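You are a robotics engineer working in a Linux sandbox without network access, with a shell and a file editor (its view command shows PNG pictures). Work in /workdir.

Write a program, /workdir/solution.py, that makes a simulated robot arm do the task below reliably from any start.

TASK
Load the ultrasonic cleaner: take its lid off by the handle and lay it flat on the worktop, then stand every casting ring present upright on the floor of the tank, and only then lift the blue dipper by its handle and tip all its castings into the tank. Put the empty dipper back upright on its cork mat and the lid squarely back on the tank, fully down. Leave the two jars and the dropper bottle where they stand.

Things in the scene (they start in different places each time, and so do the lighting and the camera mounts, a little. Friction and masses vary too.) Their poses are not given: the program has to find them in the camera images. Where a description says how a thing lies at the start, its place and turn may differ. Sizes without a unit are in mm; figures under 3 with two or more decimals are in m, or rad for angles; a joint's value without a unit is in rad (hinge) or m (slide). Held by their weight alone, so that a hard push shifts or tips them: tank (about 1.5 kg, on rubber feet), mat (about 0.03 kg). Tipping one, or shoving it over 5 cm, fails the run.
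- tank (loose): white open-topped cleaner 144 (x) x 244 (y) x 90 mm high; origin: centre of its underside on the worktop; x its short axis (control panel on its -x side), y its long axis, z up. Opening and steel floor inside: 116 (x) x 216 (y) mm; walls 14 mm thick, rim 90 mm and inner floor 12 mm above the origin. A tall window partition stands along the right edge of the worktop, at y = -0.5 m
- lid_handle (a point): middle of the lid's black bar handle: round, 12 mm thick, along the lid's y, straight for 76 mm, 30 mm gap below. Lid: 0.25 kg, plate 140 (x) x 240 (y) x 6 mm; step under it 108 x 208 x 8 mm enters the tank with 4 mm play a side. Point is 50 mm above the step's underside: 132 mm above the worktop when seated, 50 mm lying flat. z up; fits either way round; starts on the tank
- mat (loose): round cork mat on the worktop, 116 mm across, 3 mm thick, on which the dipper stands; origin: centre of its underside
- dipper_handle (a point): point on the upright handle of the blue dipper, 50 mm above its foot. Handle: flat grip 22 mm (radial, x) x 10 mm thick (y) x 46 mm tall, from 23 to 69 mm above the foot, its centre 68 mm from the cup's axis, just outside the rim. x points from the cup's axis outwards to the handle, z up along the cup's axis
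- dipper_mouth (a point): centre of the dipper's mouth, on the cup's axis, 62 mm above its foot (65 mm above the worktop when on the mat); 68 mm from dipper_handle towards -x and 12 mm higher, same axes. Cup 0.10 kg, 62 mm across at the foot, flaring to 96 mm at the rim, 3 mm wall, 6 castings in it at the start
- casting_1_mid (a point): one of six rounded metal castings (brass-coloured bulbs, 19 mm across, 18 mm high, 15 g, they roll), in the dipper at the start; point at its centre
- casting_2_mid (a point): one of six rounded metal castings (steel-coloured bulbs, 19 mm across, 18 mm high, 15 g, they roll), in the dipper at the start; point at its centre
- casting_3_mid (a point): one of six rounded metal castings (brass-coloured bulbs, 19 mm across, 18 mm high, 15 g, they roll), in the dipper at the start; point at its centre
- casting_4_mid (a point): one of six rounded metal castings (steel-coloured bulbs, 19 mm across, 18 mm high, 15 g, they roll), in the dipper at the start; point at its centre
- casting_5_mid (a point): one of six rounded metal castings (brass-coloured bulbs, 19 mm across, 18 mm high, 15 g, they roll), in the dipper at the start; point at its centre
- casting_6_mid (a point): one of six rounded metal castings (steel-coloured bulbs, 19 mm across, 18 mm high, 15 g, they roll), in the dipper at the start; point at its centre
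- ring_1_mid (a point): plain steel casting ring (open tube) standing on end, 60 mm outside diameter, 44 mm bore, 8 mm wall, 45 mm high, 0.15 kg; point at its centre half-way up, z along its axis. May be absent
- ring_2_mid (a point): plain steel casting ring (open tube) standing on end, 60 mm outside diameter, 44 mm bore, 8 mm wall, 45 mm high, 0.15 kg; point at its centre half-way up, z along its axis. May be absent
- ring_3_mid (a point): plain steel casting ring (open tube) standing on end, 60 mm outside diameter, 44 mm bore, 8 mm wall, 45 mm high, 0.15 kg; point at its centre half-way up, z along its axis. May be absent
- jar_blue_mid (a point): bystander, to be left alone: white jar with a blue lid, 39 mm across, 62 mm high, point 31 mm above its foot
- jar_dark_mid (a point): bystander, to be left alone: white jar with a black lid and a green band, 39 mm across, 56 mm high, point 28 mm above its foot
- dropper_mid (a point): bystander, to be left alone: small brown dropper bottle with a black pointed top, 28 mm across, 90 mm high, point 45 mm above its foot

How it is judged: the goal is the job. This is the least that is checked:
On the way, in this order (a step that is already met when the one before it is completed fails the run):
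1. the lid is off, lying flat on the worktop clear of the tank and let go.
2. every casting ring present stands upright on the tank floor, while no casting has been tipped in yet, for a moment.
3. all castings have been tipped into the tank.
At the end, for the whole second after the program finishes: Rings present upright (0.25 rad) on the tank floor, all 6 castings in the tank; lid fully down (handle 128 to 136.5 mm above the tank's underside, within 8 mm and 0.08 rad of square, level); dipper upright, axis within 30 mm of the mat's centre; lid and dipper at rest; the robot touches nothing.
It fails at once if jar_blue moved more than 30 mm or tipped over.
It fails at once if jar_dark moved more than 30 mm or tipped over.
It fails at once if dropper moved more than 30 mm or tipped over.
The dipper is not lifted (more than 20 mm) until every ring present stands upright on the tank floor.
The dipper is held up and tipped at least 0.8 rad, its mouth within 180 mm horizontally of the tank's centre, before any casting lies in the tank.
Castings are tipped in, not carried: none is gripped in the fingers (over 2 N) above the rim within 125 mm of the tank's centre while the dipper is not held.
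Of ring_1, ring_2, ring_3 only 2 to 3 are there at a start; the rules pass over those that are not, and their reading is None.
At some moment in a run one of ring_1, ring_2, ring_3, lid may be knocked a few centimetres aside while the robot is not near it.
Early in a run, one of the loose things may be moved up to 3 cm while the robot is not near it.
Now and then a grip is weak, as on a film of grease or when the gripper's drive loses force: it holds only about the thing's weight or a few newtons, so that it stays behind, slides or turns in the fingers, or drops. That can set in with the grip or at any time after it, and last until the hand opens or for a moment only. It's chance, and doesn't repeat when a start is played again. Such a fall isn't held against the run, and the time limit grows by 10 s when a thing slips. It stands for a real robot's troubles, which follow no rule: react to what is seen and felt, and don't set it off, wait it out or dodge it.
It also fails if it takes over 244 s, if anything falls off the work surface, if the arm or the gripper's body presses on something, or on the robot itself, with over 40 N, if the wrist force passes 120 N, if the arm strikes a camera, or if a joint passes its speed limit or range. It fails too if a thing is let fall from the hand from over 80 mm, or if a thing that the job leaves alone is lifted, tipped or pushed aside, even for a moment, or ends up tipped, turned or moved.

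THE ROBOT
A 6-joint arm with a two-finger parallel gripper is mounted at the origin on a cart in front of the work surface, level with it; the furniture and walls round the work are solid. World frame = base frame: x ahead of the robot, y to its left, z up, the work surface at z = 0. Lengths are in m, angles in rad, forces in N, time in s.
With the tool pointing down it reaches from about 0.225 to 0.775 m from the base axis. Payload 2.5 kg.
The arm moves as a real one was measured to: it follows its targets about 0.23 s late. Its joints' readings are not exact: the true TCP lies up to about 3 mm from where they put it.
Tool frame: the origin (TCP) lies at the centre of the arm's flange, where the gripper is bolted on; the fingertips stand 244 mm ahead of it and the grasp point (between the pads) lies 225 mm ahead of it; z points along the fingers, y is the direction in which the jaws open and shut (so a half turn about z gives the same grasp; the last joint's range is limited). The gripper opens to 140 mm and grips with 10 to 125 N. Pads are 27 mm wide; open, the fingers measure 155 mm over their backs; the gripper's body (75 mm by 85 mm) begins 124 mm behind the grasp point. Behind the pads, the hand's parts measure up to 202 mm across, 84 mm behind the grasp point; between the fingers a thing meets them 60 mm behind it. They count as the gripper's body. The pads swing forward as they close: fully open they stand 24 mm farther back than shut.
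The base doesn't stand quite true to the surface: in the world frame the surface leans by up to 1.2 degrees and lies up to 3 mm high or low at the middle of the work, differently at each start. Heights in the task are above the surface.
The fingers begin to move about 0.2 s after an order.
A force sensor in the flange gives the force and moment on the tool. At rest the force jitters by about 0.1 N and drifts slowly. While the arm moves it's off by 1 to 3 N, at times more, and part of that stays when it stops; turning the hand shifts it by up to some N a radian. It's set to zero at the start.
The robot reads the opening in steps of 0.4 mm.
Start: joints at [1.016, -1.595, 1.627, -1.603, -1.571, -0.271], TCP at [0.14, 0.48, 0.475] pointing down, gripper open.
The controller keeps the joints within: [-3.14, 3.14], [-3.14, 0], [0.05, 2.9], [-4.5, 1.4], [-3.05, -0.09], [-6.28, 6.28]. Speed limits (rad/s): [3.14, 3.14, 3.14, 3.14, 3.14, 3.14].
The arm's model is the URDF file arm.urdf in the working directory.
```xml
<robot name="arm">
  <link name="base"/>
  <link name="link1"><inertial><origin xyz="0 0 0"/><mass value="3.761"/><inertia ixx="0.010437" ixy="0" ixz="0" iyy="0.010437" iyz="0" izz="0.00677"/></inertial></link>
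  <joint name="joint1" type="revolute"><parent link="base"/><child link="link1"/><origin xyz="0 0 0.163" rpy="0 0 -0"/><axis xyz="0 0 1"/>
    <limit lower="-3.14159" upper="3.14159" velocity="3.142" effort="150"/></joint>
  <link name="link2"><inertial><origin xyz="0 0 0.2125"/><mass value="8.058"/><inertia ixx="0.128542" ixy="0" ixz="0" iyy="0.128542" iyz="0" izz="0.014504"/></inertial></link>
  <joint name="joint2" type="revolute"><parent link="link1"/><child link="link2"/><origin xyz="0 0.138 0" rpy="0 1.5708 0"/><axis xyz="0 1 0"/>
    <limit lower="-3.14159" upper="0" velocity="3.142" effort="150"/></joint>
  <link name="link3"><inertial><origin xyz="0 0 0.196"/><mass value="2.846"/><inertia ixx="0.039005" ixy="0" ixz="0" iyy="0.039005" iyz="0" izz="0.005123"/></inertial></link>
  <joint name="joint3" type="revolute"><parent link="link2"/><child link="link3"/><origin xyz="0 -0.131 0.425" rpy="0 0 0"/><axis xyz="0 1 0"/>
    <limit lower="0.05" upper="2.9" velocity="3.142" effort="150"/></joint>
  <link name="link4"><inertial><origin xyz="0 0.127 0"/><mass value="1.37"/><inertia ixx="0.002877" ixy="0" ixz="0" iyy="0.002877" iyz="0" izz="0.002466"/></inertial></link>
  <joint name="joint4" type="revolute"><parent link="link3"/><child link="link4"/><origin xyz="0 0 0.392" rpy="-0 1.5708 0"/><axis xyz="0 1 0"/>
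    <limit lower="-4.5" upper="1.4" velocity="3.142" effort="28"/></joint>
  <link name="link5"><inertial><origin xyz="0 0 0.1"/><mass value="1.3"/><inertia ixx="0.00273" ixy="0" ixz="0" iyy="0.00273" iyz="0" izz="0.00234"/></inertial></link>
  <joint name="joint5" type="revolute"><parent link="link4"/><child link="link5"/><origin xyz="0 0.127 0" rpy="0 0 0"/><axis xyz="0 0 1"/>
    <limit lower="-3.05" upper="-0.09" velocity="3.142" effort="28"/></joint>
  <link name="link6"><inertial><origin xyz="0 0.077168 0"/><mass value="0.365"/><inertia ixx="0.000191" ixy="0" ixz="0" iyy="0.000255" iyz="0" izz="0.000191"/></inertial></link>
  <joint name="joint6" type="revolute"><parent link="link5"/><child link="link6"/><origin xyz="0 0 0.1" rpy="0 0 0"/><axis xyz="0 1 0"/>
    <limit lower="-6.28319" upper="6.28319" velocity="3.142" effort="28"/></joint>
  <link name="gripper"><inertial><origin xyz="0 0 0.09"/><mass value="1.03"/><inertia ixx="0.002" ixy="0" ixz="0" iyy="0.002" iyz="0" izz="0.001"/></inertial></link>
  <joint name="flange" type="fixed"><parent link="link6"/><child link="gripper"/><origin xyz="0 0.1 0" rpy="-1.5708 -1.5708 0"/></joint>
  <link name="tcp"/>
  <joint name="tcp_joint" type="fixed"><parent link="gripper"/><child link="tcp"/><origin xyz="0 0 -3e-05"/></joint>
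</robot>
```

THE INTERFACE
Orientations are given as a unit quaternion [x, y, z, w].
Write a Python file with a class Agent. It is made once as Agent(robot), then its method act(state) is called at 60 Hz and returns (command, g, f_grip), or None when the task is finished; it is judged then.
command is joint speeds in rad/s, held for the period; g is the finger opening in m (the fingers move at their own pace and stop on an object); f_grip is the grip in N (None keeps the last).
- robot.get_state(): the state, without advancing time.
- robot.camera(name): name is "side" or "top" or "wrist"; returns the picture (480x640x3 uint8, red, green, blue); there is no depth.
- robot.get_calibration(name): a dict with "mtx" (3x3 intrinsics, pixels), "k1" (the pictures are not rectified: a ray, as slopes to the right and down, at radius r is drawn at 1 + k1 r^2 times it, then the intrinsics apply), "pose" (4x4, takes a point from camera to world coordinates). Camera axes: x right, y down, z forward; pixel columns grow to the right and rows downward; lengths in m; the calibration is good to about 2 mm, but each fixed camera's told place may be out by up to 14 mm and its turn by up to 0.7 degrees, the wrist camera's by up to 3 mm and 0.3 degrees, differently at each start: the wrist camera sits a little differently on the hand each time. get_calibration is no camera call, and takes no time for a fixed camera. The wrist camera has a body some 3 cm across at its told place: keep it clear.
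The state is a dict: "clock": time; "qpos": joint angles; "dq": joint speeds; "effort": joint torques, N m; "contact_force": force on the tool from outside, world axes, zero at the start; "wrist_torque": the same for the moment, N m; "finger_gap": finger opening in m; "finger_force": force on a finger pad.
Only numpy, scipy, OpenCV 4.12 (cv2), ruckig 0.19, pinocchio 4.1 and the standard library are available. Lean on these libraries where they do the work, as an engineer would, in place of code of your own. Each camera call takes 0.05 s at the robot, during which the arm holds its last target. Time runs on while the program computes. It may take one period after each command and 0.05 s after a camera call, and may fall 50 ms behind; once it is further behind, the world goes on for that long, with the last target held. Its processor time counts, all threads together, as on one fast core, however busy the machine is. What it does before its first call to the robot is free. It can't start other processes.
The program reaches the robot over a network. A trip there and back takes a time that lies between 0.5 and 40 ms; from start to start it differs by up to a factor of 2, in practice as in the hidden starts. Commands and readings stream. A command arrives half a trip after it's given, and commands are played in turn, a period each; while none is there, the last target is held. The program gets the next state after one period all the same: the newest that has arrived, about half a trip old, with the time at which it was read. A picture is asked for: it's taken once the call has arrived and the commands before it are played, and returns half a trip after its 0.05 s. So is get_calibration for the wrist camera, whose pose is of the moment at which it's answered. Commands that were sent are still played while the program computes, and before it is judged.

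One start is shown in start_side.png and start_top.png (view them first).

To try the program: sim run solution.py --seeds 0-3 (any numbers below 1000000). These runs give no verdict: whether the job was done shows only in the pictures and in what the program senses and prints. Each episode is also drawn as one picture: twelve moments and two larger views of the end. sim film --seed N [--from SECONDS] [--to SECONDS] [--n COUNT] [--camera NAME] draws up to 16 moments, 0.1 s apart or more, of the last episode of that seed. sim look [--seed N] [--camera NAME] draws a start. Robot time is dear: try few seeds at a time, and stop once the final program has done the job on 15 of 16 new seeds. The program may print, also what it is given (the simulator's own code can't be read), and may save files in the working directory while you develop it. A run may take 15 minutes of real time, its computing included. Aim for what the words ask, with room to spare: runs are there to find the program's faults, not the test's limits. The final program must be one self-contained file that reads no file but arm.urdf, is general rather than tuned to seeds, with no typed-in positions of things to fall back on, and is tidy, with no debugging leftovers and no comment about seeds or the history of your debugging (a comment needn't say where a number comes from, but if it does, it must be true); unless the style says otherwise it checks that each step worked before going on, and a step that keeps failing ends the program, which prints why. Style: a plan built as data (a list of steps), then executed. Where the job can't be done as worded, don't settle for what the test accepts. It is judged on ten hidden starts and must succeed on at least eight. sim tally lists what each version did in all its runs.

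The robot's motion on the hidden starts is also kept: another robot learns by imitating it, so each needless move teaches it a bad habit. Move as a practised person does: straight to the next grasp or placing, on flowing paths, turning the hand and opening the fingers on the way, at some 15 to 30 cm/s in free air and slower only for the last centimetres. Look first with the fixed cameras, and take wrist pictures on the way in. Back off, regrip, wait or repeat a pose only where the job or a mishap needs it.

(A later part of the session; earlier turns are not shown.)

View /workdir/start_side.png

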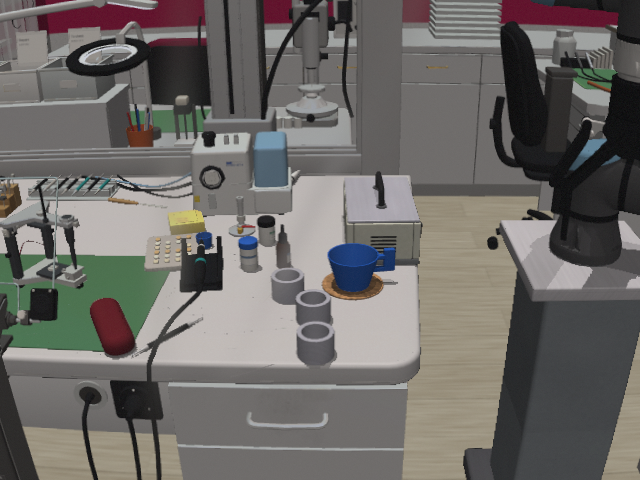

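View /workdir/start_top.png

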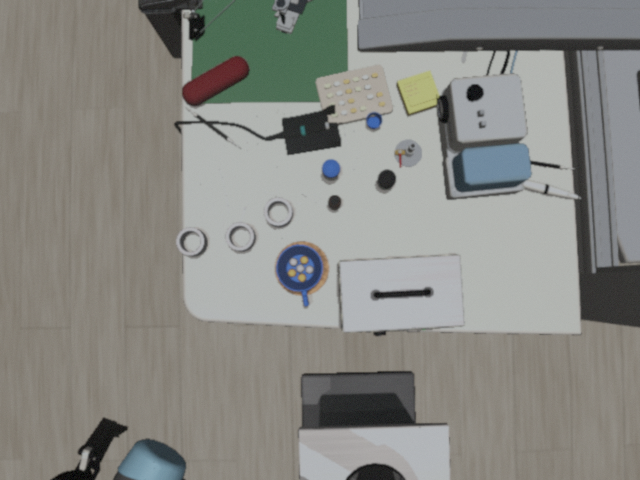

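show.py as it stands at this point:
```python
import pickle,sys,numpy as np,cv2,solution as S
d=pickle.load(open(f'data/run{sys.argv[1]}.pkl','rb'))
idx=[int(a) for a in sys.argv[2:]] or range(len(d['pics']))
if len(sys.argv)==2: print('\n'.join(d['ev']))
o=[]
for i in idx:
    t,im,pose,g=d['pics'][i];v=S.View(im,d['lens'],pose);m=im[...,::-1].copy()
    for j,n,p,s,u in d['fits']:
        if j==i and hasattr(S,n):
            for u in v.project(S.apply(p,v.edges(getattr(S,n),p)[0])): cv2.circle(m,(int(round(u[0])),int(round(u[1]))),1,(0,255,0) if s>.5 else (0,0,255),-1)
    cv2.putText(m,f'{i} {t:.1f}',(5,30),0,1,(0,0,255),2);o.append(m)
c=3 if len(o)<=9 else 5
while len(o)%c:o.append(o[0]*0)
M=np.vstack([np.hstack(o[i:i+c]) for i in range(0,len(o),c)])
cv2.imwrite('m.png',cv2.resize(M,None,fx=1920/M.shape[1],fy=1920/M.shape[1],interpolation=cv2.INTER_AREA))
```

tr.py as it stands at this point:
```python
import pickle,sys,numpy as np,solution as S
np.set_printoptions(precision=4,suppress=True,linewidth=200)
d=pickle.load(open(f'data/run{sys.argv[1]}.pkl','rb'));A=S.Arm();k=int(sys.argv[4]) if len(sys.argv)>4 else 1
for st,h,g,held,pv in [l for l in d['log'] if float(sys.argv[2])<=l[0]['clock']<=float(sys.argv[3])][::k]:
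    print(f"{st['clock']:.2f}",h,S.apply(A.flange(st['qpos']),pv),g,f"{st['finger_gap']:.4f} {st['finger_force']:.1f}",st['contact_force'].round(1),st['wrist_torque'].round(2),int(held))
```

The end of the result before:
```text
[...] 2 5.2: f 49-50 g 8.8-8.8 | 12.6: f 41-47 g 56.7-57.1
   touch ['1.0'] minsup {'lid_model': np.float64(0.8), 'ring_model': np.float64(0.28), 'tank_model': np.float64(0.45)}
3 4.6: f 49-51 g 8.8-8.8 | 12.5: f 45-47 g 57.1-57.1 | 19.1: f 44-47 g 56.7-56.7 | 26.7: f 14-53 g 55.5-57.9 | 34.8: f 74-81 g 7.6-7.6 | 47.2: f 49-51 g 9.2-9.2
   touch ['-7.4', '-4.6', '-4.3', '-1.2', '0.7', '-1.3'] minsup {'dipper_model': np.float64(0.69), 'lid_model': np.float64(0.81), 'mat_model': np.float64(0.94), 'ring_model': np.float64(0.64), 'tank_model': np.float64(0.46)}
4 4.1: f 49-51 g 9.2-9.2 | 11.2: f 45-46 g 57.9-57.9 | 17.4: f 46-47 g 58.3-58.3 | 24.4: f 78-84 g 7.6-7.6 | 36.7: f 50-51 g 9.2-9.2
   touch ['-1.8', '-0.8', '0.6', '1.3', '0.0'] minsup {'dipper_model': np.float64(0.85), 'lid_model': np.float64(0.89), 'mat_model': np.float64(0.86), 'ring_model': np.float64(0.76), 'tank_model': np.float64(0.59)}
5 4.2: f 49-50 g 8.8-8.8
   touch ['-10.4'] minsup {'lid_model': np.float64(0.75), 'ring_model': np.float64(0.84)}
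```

```bash
cd /workdir; python show.py 5;python tr.py 5 11.6 12.1 2; python show.py 2; python tr.py 2 8.6 9.5 3;python tr.py 2 16.2 16.7 2; python tr.py 3 26.6 31 1 | awk '{print}' | grep -v " 4[4-7]\.[0-9] \[" | head -40
```

View /workdir/m.png

```text
0.00 STEP survey the worktop
0.73 STEP lay the lid on the worktop
2.30 pic0 dipper_model [0.4776 0.2845 0.0019] yaw 0.693 lean 0.000 s 0.88
2.33 pic0 ring_model [ 0.5582  0.1388 -0.0032] yaw 0.000 lean 0.000 s 0.85
2.37 pic0 ring_model [ 0.5926  0.1863 -0.0003] yaw 0.000 lean 0.000 s 0.13
2.40 pic0 ring_model [ 0.5284  0.3548 -0.    ] yaw -0.000 lean 0.000 s 0.18
3.10 pic1 lid_model [ 0.4387 -0.0675  0.082 ] yaw -0.045 lean 0.008 s 0.75
3.57 pic2 lid_model [ 0.4398 -0.0671  0.0771] yaw -0.041 lean 0.010 s 0.81
4.18 TAKE gap 0.0088 f 50.4 inhand [0.0005 0.     0.2798]
5.85 pic3 lid_model [ 0.4513 -0.2405  0.1138] yaw -1.271 lean 0.018 s 0.93
8.22 TOUCH err -10.4 mm at [ 0.455  -0.3001 -0.0105]
8.90 pic4 lid_model [ 0.4544 -0.2997 -0.0109] yaw -1.617 lean 0.015 s 0.89
8.90 STEP stand ring 1 in the tank
10.69 pic5 ring_model [ 0.5548  0.1412 -0.003 ] yaw -0.000 lean 0.000 s 0.86
12.61 pic6 ring_model [ 0.5536  0.1393 -0.0027] yaw -0.000 lean 0.000 s 0.85
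14.44 pic7 ring_model [ 0.5532  0.1394 -0.0024] yaw -0.000 lean 0.000 s 0.84
16.26 pic8 ring_model [ 0.5527  0.1396 -0.0025] yaw -0.000 lean 0.000 s 0.84
11.61 [0.5548 0.1412 0.038  1.1768 0.    ] [0.5545 0.1412 0.0446] 0.0 0.0862 0.0 [ 1.4  0.6 -0.4] [-0.02 -0.02  0.01] 0
11.64 [0.5548 0.1412 0.038  1.1768 0.    ] [0.5545 0.1412 0.0421] 0.0 0.0862 0.0 [ 0.4 -0.2  0.2] [-0.04  0.03  0.01] 0
11.68 [0.5548 0.1412 0.038  1.1768 0.    ] [0.5545 0.1412 0.0404] 0.0 0.0862 0.0 [ 0.7 -0.6 -0.2] [-0.03 -0.04  0.02] 0
11.71 [0.5548 0.1412 0.038  1.1768 0.    ] [0.5546 0.1412 0.0394] 0.0 0.0862 0.0 [ 0.4 -0.3  0.1] [-0.01 -0.    0.01] 0
11.74 [0.5548 0.1412 0.038  1.1768 0.    ] [0.5546 0.1412 0.0388] 0.0 0.0862 0.0 [ 0.3 -0.5 -0.5] [-0.03  0.01  0.02] 0
11.78 [0.5548 0.1412 0.038  1.1768 0.    ] [0.5547 0.1412 0.0384] 0.0 0.0802 0.0 [-0.1 -0.5 -0.2] [-0.03  0.    0.02] 0
11.81 [0.5548 0.1412 0.038  1.1768 0.    ] [0.5547 0.1412 0.0382] 0.0 0.0718 0.0 [-0.3 -0.6 -0.4] [-0.02  0.01  0.01] 0
11.84 [0.5548 0.1412 0.038  1.1768 0.    ] [0.5548 0.1412 0.0381] 0.0 0.0638 0.0 [ 0.2 -0.3  0.1] [-0.03  0.01  0.  ] 0
11.88 [0.5548 0.1412 0.038  1.1768 0.    ] [0.5549 0.1412 0.0382] 0.0 0.0567 42.7 [-10.3  -1.7  25.8] [-0.19  3.58  0.04] 0
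11.91 [0.5548 0.1412 0.038  1.1768 0.    ] [0.5552 0.1413 0.0386] 0.0 0.0563 46.9 [ 0.4 -0.5  5.7] [0.08 0.35 0.01] 0
11.94 [0.5548 0.1412 0.038  1.1768 0.    ] [0.5552 0.1412 0.0386] 0.0 0.0563 47.1 [-0.1 -0.2  6.5] [0.06 0.33 0.01] 0
11.97 [0.5548 0.1412 0.038  1.1768 0.    ] [0.5553 0.1413 0.0386] 0.0 0.0563 47.1 [ 0.2 -0.1  7.1] [0.04 0.32 0.01] 0
12.01 [0.5548 0.1412 0.038  1.1768 0.    ] [0.5552 0.1413 0.0386] 0.0 0.0563 47.1 [ 0.  -0.   6.8] [0.04 0.34 0.01] 0
12.04 [0.5548 0.1412 0.038  1.1768 0.    ] [0.5552 0.1413 0.0385] 0.086 0.0563 47.1 [-0.1 -0.1  6.9] [0.04 0.34 0.01] 0
12.07 [0.5548 0.1412 0.0382 1.1768 0.    ] [0.5552 0.1413 0.0385] 0.086 0.0563 47.1 [ 0.  -0.1  7. ] [0.04 0.34 0.01] 0
0.00 STEP survey the worktop
1.07 STEP lay the lid on the worktop
2.93 pic0 dipper_model [0.5284 0.3065 0.0022] yaw 0.238 lean 0.000 s 0.62
2.97 pic0 ring_model [ 0.5505  0.0432 -0.0045] yaw 0.000 lean 0.000 s 0.84
3.00 pic0 ring_model [ 0.4946  0.1548 -0.0045] yaw 0.000 lean 0.000 s 0.85
3.93 pic1 lid_model [ 0.5133 -0.1818  0.082 ] yaw -0.086 lean 0.011 s 0.81
4.52 pic2 lid_model [ 0.5124 -0.1841  0.0759] yaw -0.092 lean 0.013 s 0.86
5.15 TAKE gap 0.0088 f 49.7 inhand [0.0007 0.     0.2811]
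6.83 pic3 lid_model [ 0.4572 -0.3371  0.1138] yaw -1.321 lean 0.006 s 0.85
8.38 TOUCH err 1.0 mm at [ 0.4351 -0.3894 -0.    ]
9.02 pic4 lid_model [ 0.4357 -0.3837 -0.0098] yaw -1.633 lean 0.018 s 0.80
9.02 STEP stand ring 1 in the tank
11.44 pic5 ring_model [ 0.5465  0.0477 -0.0031] yaw 0.000 lean 0.000 s 0.76
12.64 TAKE gap 0.0571 f 43.4 inhand [0.     0.     0.2663]
14.26 pic6 ring_model [ 0.5234 -0.1064  0.1147] yaw -0.001 lean 0.007 s 0.77
14.26 pic6 tank_model [ 0.5117 -0.1828 -0.001 ] yaw -0.094 lean 0.012 s 0.55
14.26 pic6 tank_model [ 0.5251 -0.1774  0.001 ] yaw -0.096 lean 0.012 s 0.59
15.38 pic7 ring_model [ 0.5095 -0.2324  0.1134] yaw -0.001 lean 0.005 s 0.80
15.38 pic7 tank_model [ 0.5128 -0.1829 -0.0023] yaw -0.073 lean 0.012 s 0.45
15.38 pic7 tank_model [ 0.5127 -0.1664 -0.0034] yaw -0.088 lean 0.012 s 0.67
17.08 pic8 ring_model [ 0.5194 -0.098   0.0821] yaw -0.003 lean 0.034 s 0.28
17.57 pic9 ring_model [ 0.5197 -0.0966  0.1154] yaw -0.003 lean 0.034 s 0.29
8.60 [ 0.4335 -0.3901  0.0571 -0.0862  0.    ] [ 0.4335 -0.3897  0.0568] 0.055 0.0112 12.6 [-2.   0.5 -1.2] [0.66 0.21 0.16] 0
8.65 [ 0.4335 -0.3901  0.0571 -0.0862  0.    ] [ 0.4335 -0.39    0.057 ] 0.055 0.0227 0.2 [-1.8 -1.7  0. ] [-0.02  0.   -0.02] 0
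8.70 [ 0.4335 -0.3901  0.0578 -0.0862  0.    ] [ 0.4335 -0.39    0.057 ] 0.055 0.0351 0.0 [-1.9 -1.4  0.1] [-0.01 -0.03 -0.02] 0
8.75 [ 0.4335 -0.3901  0.0602 -0.0862  0.    ] [ 0.4335 -0.3901  0.0572] 0.055 0.0479 0.0 [-2.  -1.4 -0.5] [ 0.   -0.01 -0.03] 0
8.80 [ 0.4335 -0.3901  0.065  -0.0862  0.    ] [ 0.4334 -0.3901  0.0577] 0.055 0.0547 0.0 [-1.7 -1.7 -0.5] [-0.   -0.   -0.02] 0
8.85 [ 0.4335 -0.3901  0.0723 -0.0862  0.    ] [ 0.4334 -0.39    0.0594] 0.055 0.0551 0.0 [-2.3 -1.1 -0.8] [ 0.   -0.   -0.03] 0
8.90 [ 0.4335 -0.3901  0.0819 -0.0862  0.    ] [ 0.4333 -0.3899  0.0631] 0.055 0.0551 0.0 [-1.6 -0.9 -1.5] [ 0.02 -0.01 -0.03] 0
8.95 [ 0.4335 -0.3901  0.093  -0.0862  0.    ] [ 0.4333 -0.3899  0.0689] 0.055 0.0551 0.0 [-3.  -1.1 -2.2] [ 0.01 -0.   -0.03] 0
9.05 [ 0.4335 -0.3901  0.1046 -0.0862  0.    ] [ 0.4335 -0.3901  0.0866] 0.086 0.0551 0.0 [-1.9 -1.9  0.7] [-0.01 -0.   -0.03] 0
9.10 [ 0.4335 -0.3901  0.1156 -0.0862  0.    ] [ 0.4336 -0.3902  0.0958] 0.086 0.0551 0.0 [-2.2 -1.6 -0. ] [-0.01 -0.01 -0.03] 0
9.15 [ 0.4335 -0.39    0.1252 -0.0858  0.    ] [ 0.4335 -0.3902  0.1047] 0.086 0.0551 0.0 [-1.1 -2.1 -1.1] [ 0.02 -0.01 -0.03] 0
9.20 [ 0.4338 -0.3891  0.1323 -0.0826  0.    ] [ 0.4335 -0.3901  0.1136] 0.086 0.0551 0.0 [-1.4 -0.5 -1.8] [ 0.01 -0.01 -0.03] 0
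9.25 [ 0.4344 -0.3868  0.137  -0.074   0.    ] [ 0.4336 -0.39    0.122 ] 0.086 0.0610 0.0 [-1.6 -0.7  0.1] [-0.02 -0.   -0.03] 0
9.30 [ 0.4356 -0.3824  0.1392 -0.0583  0.    ] [ 0.4338 -0.3895  0.1291] 0.086 0.0730 0.0 [-2.  -2.1  0.7] [-0.07  0.01 -0.04] 0
9.35 [ 0.4373 -0.3761  0.139  -0.0355  0.    ] [ 0.4343 -0.3857  0.1335] 0.086 0.0842 0.1 [-1.9 16.  -4.5] [4.19 0.16 0.01] 0
9.40 [ 0.4394 -0.3683  0.1372 -0.0072  0.    ] [ 0.4353 -0.3836  0.137 ] 0.086 0.0858 0.0 [-2.2 -2.7  1.8] [-0.24  0.01 -0.04] 0
9.45 [ 0.4417 -0.3598  0.1349  0.0237  0.    ] [ 0.4367 -0.3791  0.1384] 0.086 0.0862 0.0 [-1.9 -2.5  1.5] [-0.15  0.02 -0.03] 0
9.50 [ 0.444  -0.3513  0.1329  0.0547  0.    ] [ 0.4385 -0.3725  0.1377] 0.086 0.0862 0.0 [-2.2 -3.1 -0.3] [-0.08  0.02 -0.03] 0
16.20 [ 0.5185 -0.1034  0.1563  1.4822  0.    ] [ 0.5169 -0.126   0.1563] 0.0 0.0571 45.2 [ 0.2 -0.3 -2.2] [ 0.18  0.   -0.01] 1
16.23 [ 0.5187 -0.1001  0.1563  1.4821  0.    ] [ 0.5174 -0.1195  0.1563] 0.0 0.0571 45.2 [ 1.5 -0.1 -1.2] [ 0.19 -0.   -0.01] 1
16.27 [ 0.5189 -0.0978  0.1562  1.4821  0.    ] [ 0.5178 -0.1137  0.1563] 0.0 0.0571 45.2 [ 0.8  0.7 -1.8] [ 0.2 -0.  -0. ] 1
16.30 [ 0.519  -0.0963  0.1556  1.482   0.    ] [ 0.5182 -0.1088  0.1563] 0.0 0.0571 45.2 [ 0.8  1.8 -0.9] [ 0.19 -0.01  0.  ] 1
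16.33 [ 0.519  -0.0956  0.1542  1.482   0.    ] [ 0.5184 -0.1047  0.1563] 0.0 0.0571 45.2 [ 0.8  1.3 -0.9] [0.19 0.   0.  ] 1
16.37 [ 0.5191 -0.0953  0.1518  1.482   0.    ] [ 0.5187 -0.1015  0.1562] 0.0 0.0571 45.2 [ 0.4  0.7 -0.7] [ 0.2  0.  -0. ] 1
16.40 [ 0.5191 -0.0952  0.1484  1.482   0.    ] [ 0.5188 -0.0993  0.1557] 0.0 0.0571 45.2 [ 0.9  0.6 -1. ] [ 0.18  0.   -0.01] 1
16.43 [ 0.5191 -0.0952  0.1438  1.482   0.    ] [ 0.5189 -0.0977  0.1546] 0.0 0.0571 45.3 [ 0.2  1.1 -0.5] [0.14 0.01 0.01] 1
16.47 [ 0.5191 -0.0952  0.1381  1.482   0.    ] [ 0.5191 -0.0967  0.1529] 0.0 0.0571 45.3 [ 0.4 -0.6 -0.1] [ 0.1 -0.  -0. ] 1
16.50 [ 0.5191 -0.0952  0.1314  1.482   0.    ] [ 0.5192 -0.0961  0.1503] 0.0 0.0571 45.3 [ 0.8 -0.  -0.2] [0.05 0.01 0.  ] 1
16.53 [ 0.5191 -0.0952  0.124   1.482   0.    ] [ 0.5193 -0.0958  0.1466] 0.0 0.0571 45.3 [-0.1 -0.2  0.2] [0.04 0.   0.  ] 1
16.57 [ 0.5191 -0.0952  0.1161  1.482   0.    ] [ 0.5194 -0.0956  0.1418] 0.0 0.0571 45.3 [ 0.1 -0.6  0.4] [0.02 0.01 0.01] 1
16.60 [ 0.5191 -0.0952  0.1081  1.482   0.    ] [ 0.5194 -0.0955  0.1362] 0.0 0.0571 45.3 [-0.1 -0.6  0.2] [ 0.01 -0.    0.  ] 1
16.63 [ 0.5191 -0.0952  0.1001  1.482   0.    ] [ 0.5194 -0.0954  0.1296] 0.0 0.0571 45.3 [-0.5  0.6 -0.3] [ 0.01  0.   -0.  ] 1
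16.67 [ 0.5191 -0.0952  0.1262  1.482   0.    ] [ 0.5196 -0.0958  0.1229] 0.0 0.0571 45.8 [-3.1 -7.  31.8] [-2.12  1.44  0.16] 1
16.70 [ 0.5191 -0.0952  0.1262  1.482   0.    ] [ 0.5204 -0.0973  0.1169] 0.0 0.0571 42.7 [ -9.4 -19.3  41.3] [-5.89  3.22  0.29] 1
26.60 [0.5968 0.3782 0.0396 1.5455 0.    ] [0.5966 0.3781 0.0403] 0.0 0.0862 0.0 [-0.2 -0.2  0.1] [-0.    0.01  0.  ] 0
26.62 [0.5968 0.3782 0.0396 1.5455 0.    ] [0.5967 0.3781 0.0402] 0.0 0.0838 0.0 [ 0.   0.  -0.2] [-0.  0. -0.] 0
26.63 [0.5968 0.3782 0.0396 1.5455 0.    ] [0.5967 0.378  0.04  ] 0.0 0.0802 0.0 [-0.2  0.2 -0.5] [-0.   -0.01  0.01] 0
26.65 [0.5968 0.3782 0.0396 1.5455 0.    ] [0.5967 0.3781 0.0399] 0.0 0.0762 0.0 [-0.4 -0.2 -0.6] [-0.   -0.01  0.  ] 0
26.67 [0.5968 0.3782 0.0396 1.5455 0.    ] [0.5967 0.3781 0.0398] 0.0 0.0718 0.0 [-0.1 -0.1 -0.3] [-0.  0. -0.] 0
26.68 [0.5968 0.3782 0.0396 1.5455 0.    ] [0.5967 0.3781 0.0398] 0.0 0.0678 0.0 [-0.1  0.  -0.4] [-0.   -0.01  0.  ] 0
26.70 [0.5968 0.3782 0.0396 1.5455 0.    ] [0.5967 0.3781 0.0397] 0.0 0.0638 0.0 [-0.5  0.2 -0.3] [-0.01 -0.    0.  ] 0
26.72 [0.5968 0.3782 0.0396 1.5455 0.    ] [0.5967 0.3781 0.0397] 0.0 0.0595 2.4 [0.4 0.1 1.1] [-0.09 -1.06  0.02] 0
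26.73 [0.5968 0.3782 0.0396 1.5455 0.    ] [0.5968 0.3782 0.0398] 0.0 0.0567 43.5 [-8.8 -3.2 21.5] [-0.8   2.25  0.01] 1
27.88 [0.5556 0.2209 0.1513 1.5455 0.    ] [0.5652 0.2564 0.1513] 0.0 0.0575 23.5 [-0.2  1.1 -2.3] [0.   0.01 0.  ] 1
27.90 [0.5544 0.2163 0.1513 1.5455 0.    ] [0.564  0.2518 0.1513] 0.0 0.0575 20.7 [ 0.4  2.1 -3.5] [0.   0.01 0.  ] 1
27.92 [0.5532 0.2118 0.1513 1.5455 0.    ] [0.5629 0.2473 0.1513] 0.0 0.0575 17.5 [ 0.8  1.3 -3.5] [-0.   -0.01  0.  ] 1
27.93 [0.5521 0.2073 0.1513 1.5455 0.    ] [0.5617 0.2429 0.1514] 0.0 0.0579 15.6 [ 2.   1.1 -3.2] [-0.   -0.01  0.  ] 1
27.95 [0.5509 0.2028 0.1513 1.5455 0.    ] [0.5605 0.2383 0.1514] 0.0 0.0579 15.1 [ 0.2  0.1 -3. ] [-0.   -0.    0.01] 1
27.97 [0.5497 0.1983 0.1513 1.5455 0.    ] [0.5593 0.2338 0.1513] 0.0 0.0579 14.3 [ 1.3 -0.3 -2. ] [-0.   -0.01  0.  ] 1
27.98 [0.5485 0.1938 0.1513 1.5455 0.    ] [0.5582 0.2293 0.1514] 0.0 0.0555 53.4 [ 1.  -0.5 -4. ] [-0.02  0.06 -0.01] 1
28.00 [0.5473 0.1892 0.1513 1.5455 0.    ] [0.5569 0.2248 0.1513] 0.0 0.0555 53.4 [ 0.1 -0.  -3.5] [-0.02  0.01 -0.  ] 1
28.02 [0.5462 0.1847 0.1513 1.5455 0.    ] [0.5558 0.2202 0.1513] 0.0 0.0555 53.4 [-0.2  0.4 -3.3] [ 0.01 -0.02 -0.  ] 1
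28.03 [0.545  0.1802 0.1513 1.5455 0.    ] [0.5546 0.2157 0.1513] 0.0 0.0555 53.4 [-0.4  0.6 -3.3] [-0.01 -0.01  0.  ] 1
28.05 [0.5438 0.1757 0.1513 1.5455 0.    ] [0.5534 0.2112 0.1513] 0.0 0.0555 53.4 [-0.6  0.1 -1.9] [0.   0.01 0.  ] 1
28.07 [0.5426 0.1712 0.1513 1.5455 0.    ] [0.5522 0.2067 0.1514] 0.0 0.0555 53.4 [ 0.5  0.3 -2.8] [-0.01 -0.01 -0.  ] 1
28.08 [0.5414 0.1667 0.1513 1.5455 0.    ] [0.551  0.2022 0.1513] 0.0 0.0555 53.4 [ 0.8 -0.2 -2.5] [ 0.   -0.    0.01] 1
28.10 [0.5403 0.1622 0.1513 1.5455 0.    ] [0.5498 0.1977 0.1513] 0.0 0.0555 53.4 [ 0.4 -0.1 -3.1] [-0. -0.  0.] 1
28.12 [0.5391 0.1576 0.1513 1.5455 0.    ] [0.5487 0.1932 0.1513] 0.0 0.0555 53.4 [ 0.5 -1.2 -2.6] [-0.   -0.01 -0.  ] 1
28.13 [0.5379 0.1531 0.1513 1.5455 0.    ] [0.5475 0.1887 0.1513] 0.0 0.0555 53.4 [ 0.9  0.  -3.8] [ 0.   -0.01  0.  ] 1
28.15 [0.5367 0.1486 0.1513 1.5455 0.    ] [0.5463 0.1842 0.1513] 0.0 0.0555 53.4 [ 1.   0.3 -3.9] [ 0.01 -0.01 -0.  ] 1
28.17 [0.5355 0.1441 0.1513 1.5455 0.    ] [0.5451 0.1796 0.1513] 0.0 0.0555 53.4 [ 0.9 -0.3 -3.2] [-0.01 -0.01  0.  ] 1
28.18 [0.5344 0.1396 0.1513 1.5455 0.    ] [0.5439 0.1751 0.1513] 0.0 0.0555 53.4 [ 1.1 -0.5 -3.7] [-0.01 -0.02 -0.  ] 1
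28.20 [0.5332 0.1351 0.1513 1.5455 0.    ] [0.5428 0.1706 0.1513] 0.0 0.0555 53.4 [ 0.  -0.6 -3.3] [ 0.   -0.    0.01] 1
28.22 [0.532  0.1306 0.1513 1.5455 0.    ] [0.5416 0.1661 0.1513] 0.0 0.0555 53.4 [ 0.1  0.1 -3.4] [ 0.   -0.01 -0.  ] 1
28.23 [0.5308 0.126  0.1513 1.5455 0.    ] [0.5404 0.1616 0.1513] 0.0 0.0555 53.4 [-0.  -0.7 -4.1] [-0.01 -0.01  0.  ] 1
28.25 [0.5296 0.1215 0.1513 1.5455 0.    ] [0.5392 0.157  0.1513] 0.0 0.0555 53.4 [ 0.  -0.5 -3.7] [-0.01 -0.    0.  ] 1
28.27 [0.5284 0.117  0.1513 1.5455 0.    ] [0.538  0.1526 0.1513] 0.0 0.0555 53.4 [-1.4  0.1 -2.5] [ 0.   -0.01  0.  ] 1
28.28 [0.5273 0.1125 0.1513 1.5455 0.    ] [0.5369 0.148  0.1514] 0.0 0.0555 53.4 [-0.1 -0.  -2.2] [ 0.   -0.02  0.  ] 1
28.30 [0.5261 0.108  0.1513 1.5455 0.    ] [0.5356 0.1435 0.1513] 0.0 0.0555 53.4 [-1.5  0.2 -2.4] [-0.01 -0.    0.  ] 1
28.32 [0.5249 0.1035 0.1513 1.5455 0.    ] [0.5345 0.139  0.1513] 0.0 0.0555 53.4 [ 0.1  0.7 -2.6] [-0.01 -0.02 -0.  ] 1
28.33 [0.5237 0.099  0.1513 1.5455 0.    ] [0.5333 0.1345 0.1513] 0.0 0.0555 53.4 [-0.7  1.5 -1. ] [-0.   -0.01  0.  ] 1
28.35 [0.5225 0.0944 0.1513 1.5455 0.    ] [0.5321 0.13   0.1513] 0.0 0.0555 53.4 [-1.1  0.3 -0.8] [-0.   -0.    0.01] 1
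28.37 [0.5214 0.0899 0.1513 1.5455 0.    ] [0.5309 0.1254 0.1513] 0.0 0.0555 53.4 [-1.1  1.  -1.6] [-0. -0.  0.] 1
28.38 [0.5202 0.0854 0.1513 1.5455 0.    ] [0.5298 0.121  0.1513] 0.0 0.0555 53.4 [-0.9  0.7 -1.1] [ 0.   -0.01  0.  ] 1
```

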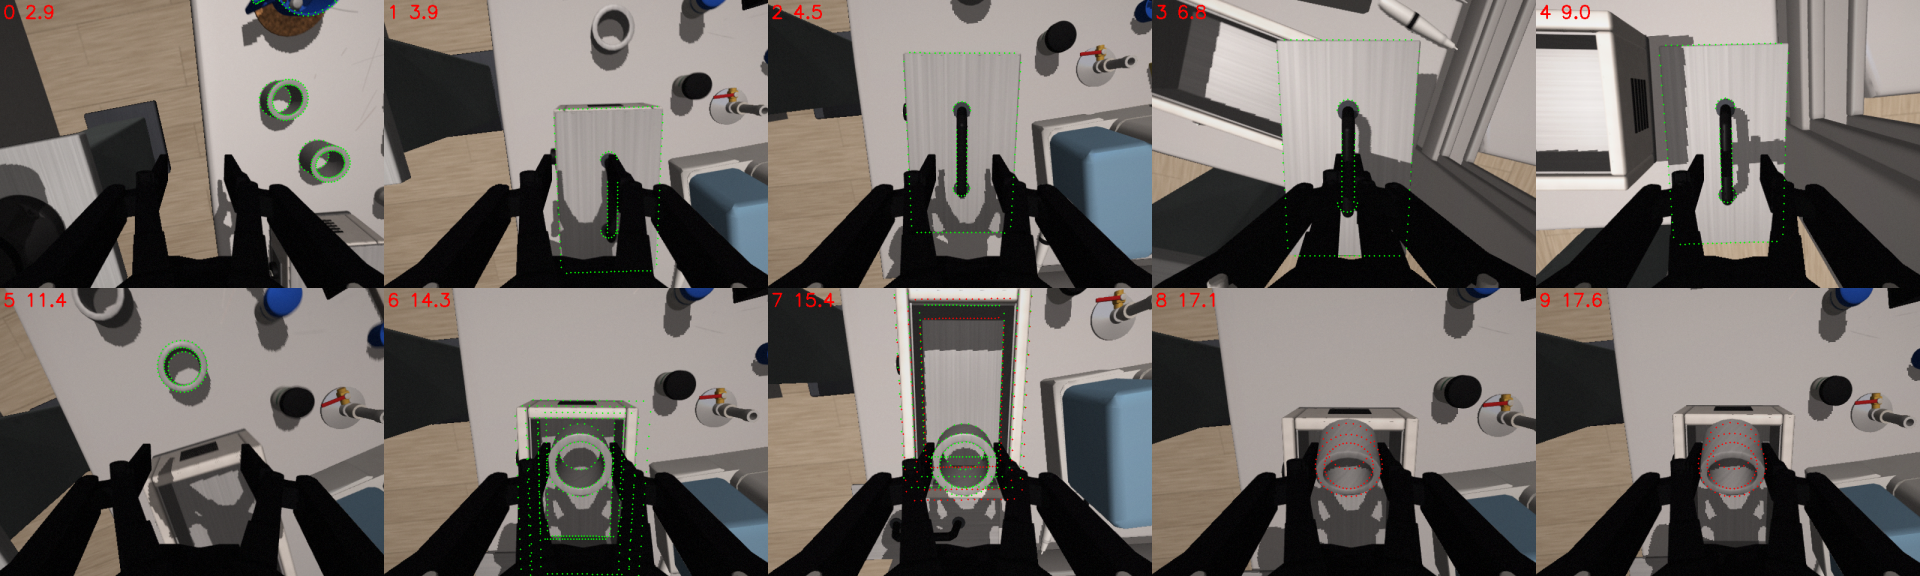

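```bash
cd /workdir; python tr.py 2 9.28 9.42;python tr.py 2 8.3 8.5; python show.py 2 2 3 4; sim film --seed 2 --from 8 --to 9.6 --n 4 --camera top; sim film --seed 2 --from 8.2 --to 9.5 --n 6 --camera wrist
```

View /workdir/m.png

```text
9.28 [ 0.4351 -0.3841  0.1387 -0.0643  0.    ] [ 0.4337 -0.3898  0.1269] 0.086 0.0690 0.0 [-2.  -2.4  0.7] [-0.05  0.01 -0.03] 0
9.30 [ 0.4356 -0.3824  0.1392 -0.0583  0.    ] [ 0.4338 -0.3895  0.1291] 0.086 0.0730 0.0 [-2.  -2.1  0.7] [-0.07  0.01 -0.04] 0
9.32 [ 0.4361 -0.3805  0.1393 -0.0515  0.    ] [ 0.434  -0.389   0.1311] 0.086 0.0774 0.0 [-3.   4.1  1.4] [2.49 0.1  0.04] 0
9.33 [ 0.4367 -0.3784  0.1393 -0.0438  0.    ] [ 0.4341 -0.3876  0.1325] 0.086 0.0810 0.0 [-2.1 27.9 -6. ] [7.42 0.23 0.05] 0
9.35 [ 0.4373 -0.3761  0.139  -0.0355  0.    ] [ 0.4343 -0.3857  0.1335] 0.086 0.0842 0.1 [-1.9 16.  -4.5] [4.19 0.16 0.01] 0
9.37 [ 0.438  -0.3737  0.1385 -0.0265  0.    ] [ 0.4345 -0.3848  0.1347] 0.086 0.0854 0.0 [-3.1  1.3 -1.4] [ 0.55  0.14 -0.03] 0
9.38 [ 0.4387 -0.3711  0.1379 -0.0171  0.    ] [ 0.4348 -0.3844  0.1359] 0.086 0.0858 0.0 [-3.2 -3.2  1.3] [-0.25  0.04 -0.04] 0
9.40 [ 0.4394 -0.3683  0.1372 -0.0072  0.    ] [ 0.4353 -0.3836  0.137 ] 0.086 0.0858 0.0 [-2.2 -2.7  1.8] [-0.24  0.01 -0.04] 0
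9.42 [ 0.4401 -0.3655  0.1364  0.0029  0.    ] [ 0.4357 -0.3825  0.1377] 0.086 0.0858 0.0 [-2.8 -2.6  1.5] [-0.19  0.03 -0.03] 0
8.30 [ 0.4335 -0.3901  0.0565 -0.0862  0.    ] [ 0.4335 -0.3895  0.0583] 0.0 0.0088 49.7 [-1.9  3.1  0.3] [ 1.28 -0.08  0.38] 1
8.32 [ 0.4335 -0.3901  0.0563 -0.0862  0.    ] [ 0.4336 -0.3895  0.058 ] 0.0 0.0088 49.8 [-1.5  2.9  0.5] [ 1.34 -0.06  0.38] 1
8.33 [ 0.4335 -0.3901  0.056  -0.0862  0.    ] [ 0.4336 -0.3895  0.0578] 0.0 0.0088 49.8 [-1.6  2.8  0.8] [ 1.38 -0.05  0.39] 1
8.35 [ 0.4335 -0.3901  0.0558 -0.0862  0.    ] [ 0.4336 -0.3896  0.0576] 0.0 0.0088 49.9 [-1.4  3.3  1.6] [ 1.41 -0.05  0.39] 1
8.37 [ 0.4335 -0.3901  0.0555 -0.0862  0.    ] [ 0.4336 -0.3896  0.0573] 0.0 0.0088 50.0 [-1.6  3.4  1.9] [ 1.44 -0.04  0.39] 1
8.38 [ 0.4335 -0.3901  0.0571 -0.0862  0.    ] [ 0.4336 -0.3895  0.0571] 0.055 0.0088 50.0 [-1.4  3.3  2.5] [ 1.48 -0.03  0.41] 0
8.40 [ 0.4335 -0.3901  0.0571 -0.0862  0.    ] [ 0.4336 -0.3895  0.0569] 0.055 0.0088 50.1 [-1.   3.7  2.7] [ 1.52 -0.01  0.42] 0
8.42 [ 0.4335 -0.3901  0.0571 -0.0862  0.    ] [ 0.4337 -0.3895  0.0567] 0.055 0.0088 50.1 [-0.7  3.5  3. ] [ 1.58 -0.02  0.43] 0
8.43 [ 0.4335 -0.3901  0.0571 -0.0862  0.    ] [ 0.4337 -0.3896  0.0565] 0.055 0.0088 50.2 [-0.5  3.4  2.9] [ 1.55 -0.05  0.44] 0
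8.45 [ 0.4335 -0.3901  0.0571 -0.0862  0.    ] [ 0.4336 -0.3895  0.0564] 0.055 0.0088 50.1 [0.4 2.6 0.5] [ 1.23 -0.24  0.43] 0
8.47 [ 0.4335 -0.3901  0.0571 -0.0862  0.    ] [ 0.4336 -0.3894  0.0564] 0.055 0.0088 50.0 [-0.1  1.5  0.4] [ 0.91 -0.07  0.44] 0
8.48 [ 0.4335 -0.3901  0.0571 -0.0862  0.    ] [ 0.4336 -0.3895  0.0565] 0.055 0.0088 49.9 [-0.7  1.1  0.5] [0.85 0.05 0.45] 0
8.50 [ 0.4335 -0.3901  0.0571 -0.0862  0.    ] [ 0.4336 -0.3896  0.0567] 0.055 0.0088 49.9 [-0.9  0.9 -0.1] [0.83 0.06 0.44] 0
picture: /workdir/pics/part_1_2.png
picture: /workdir/pics/part_2_2.png
```

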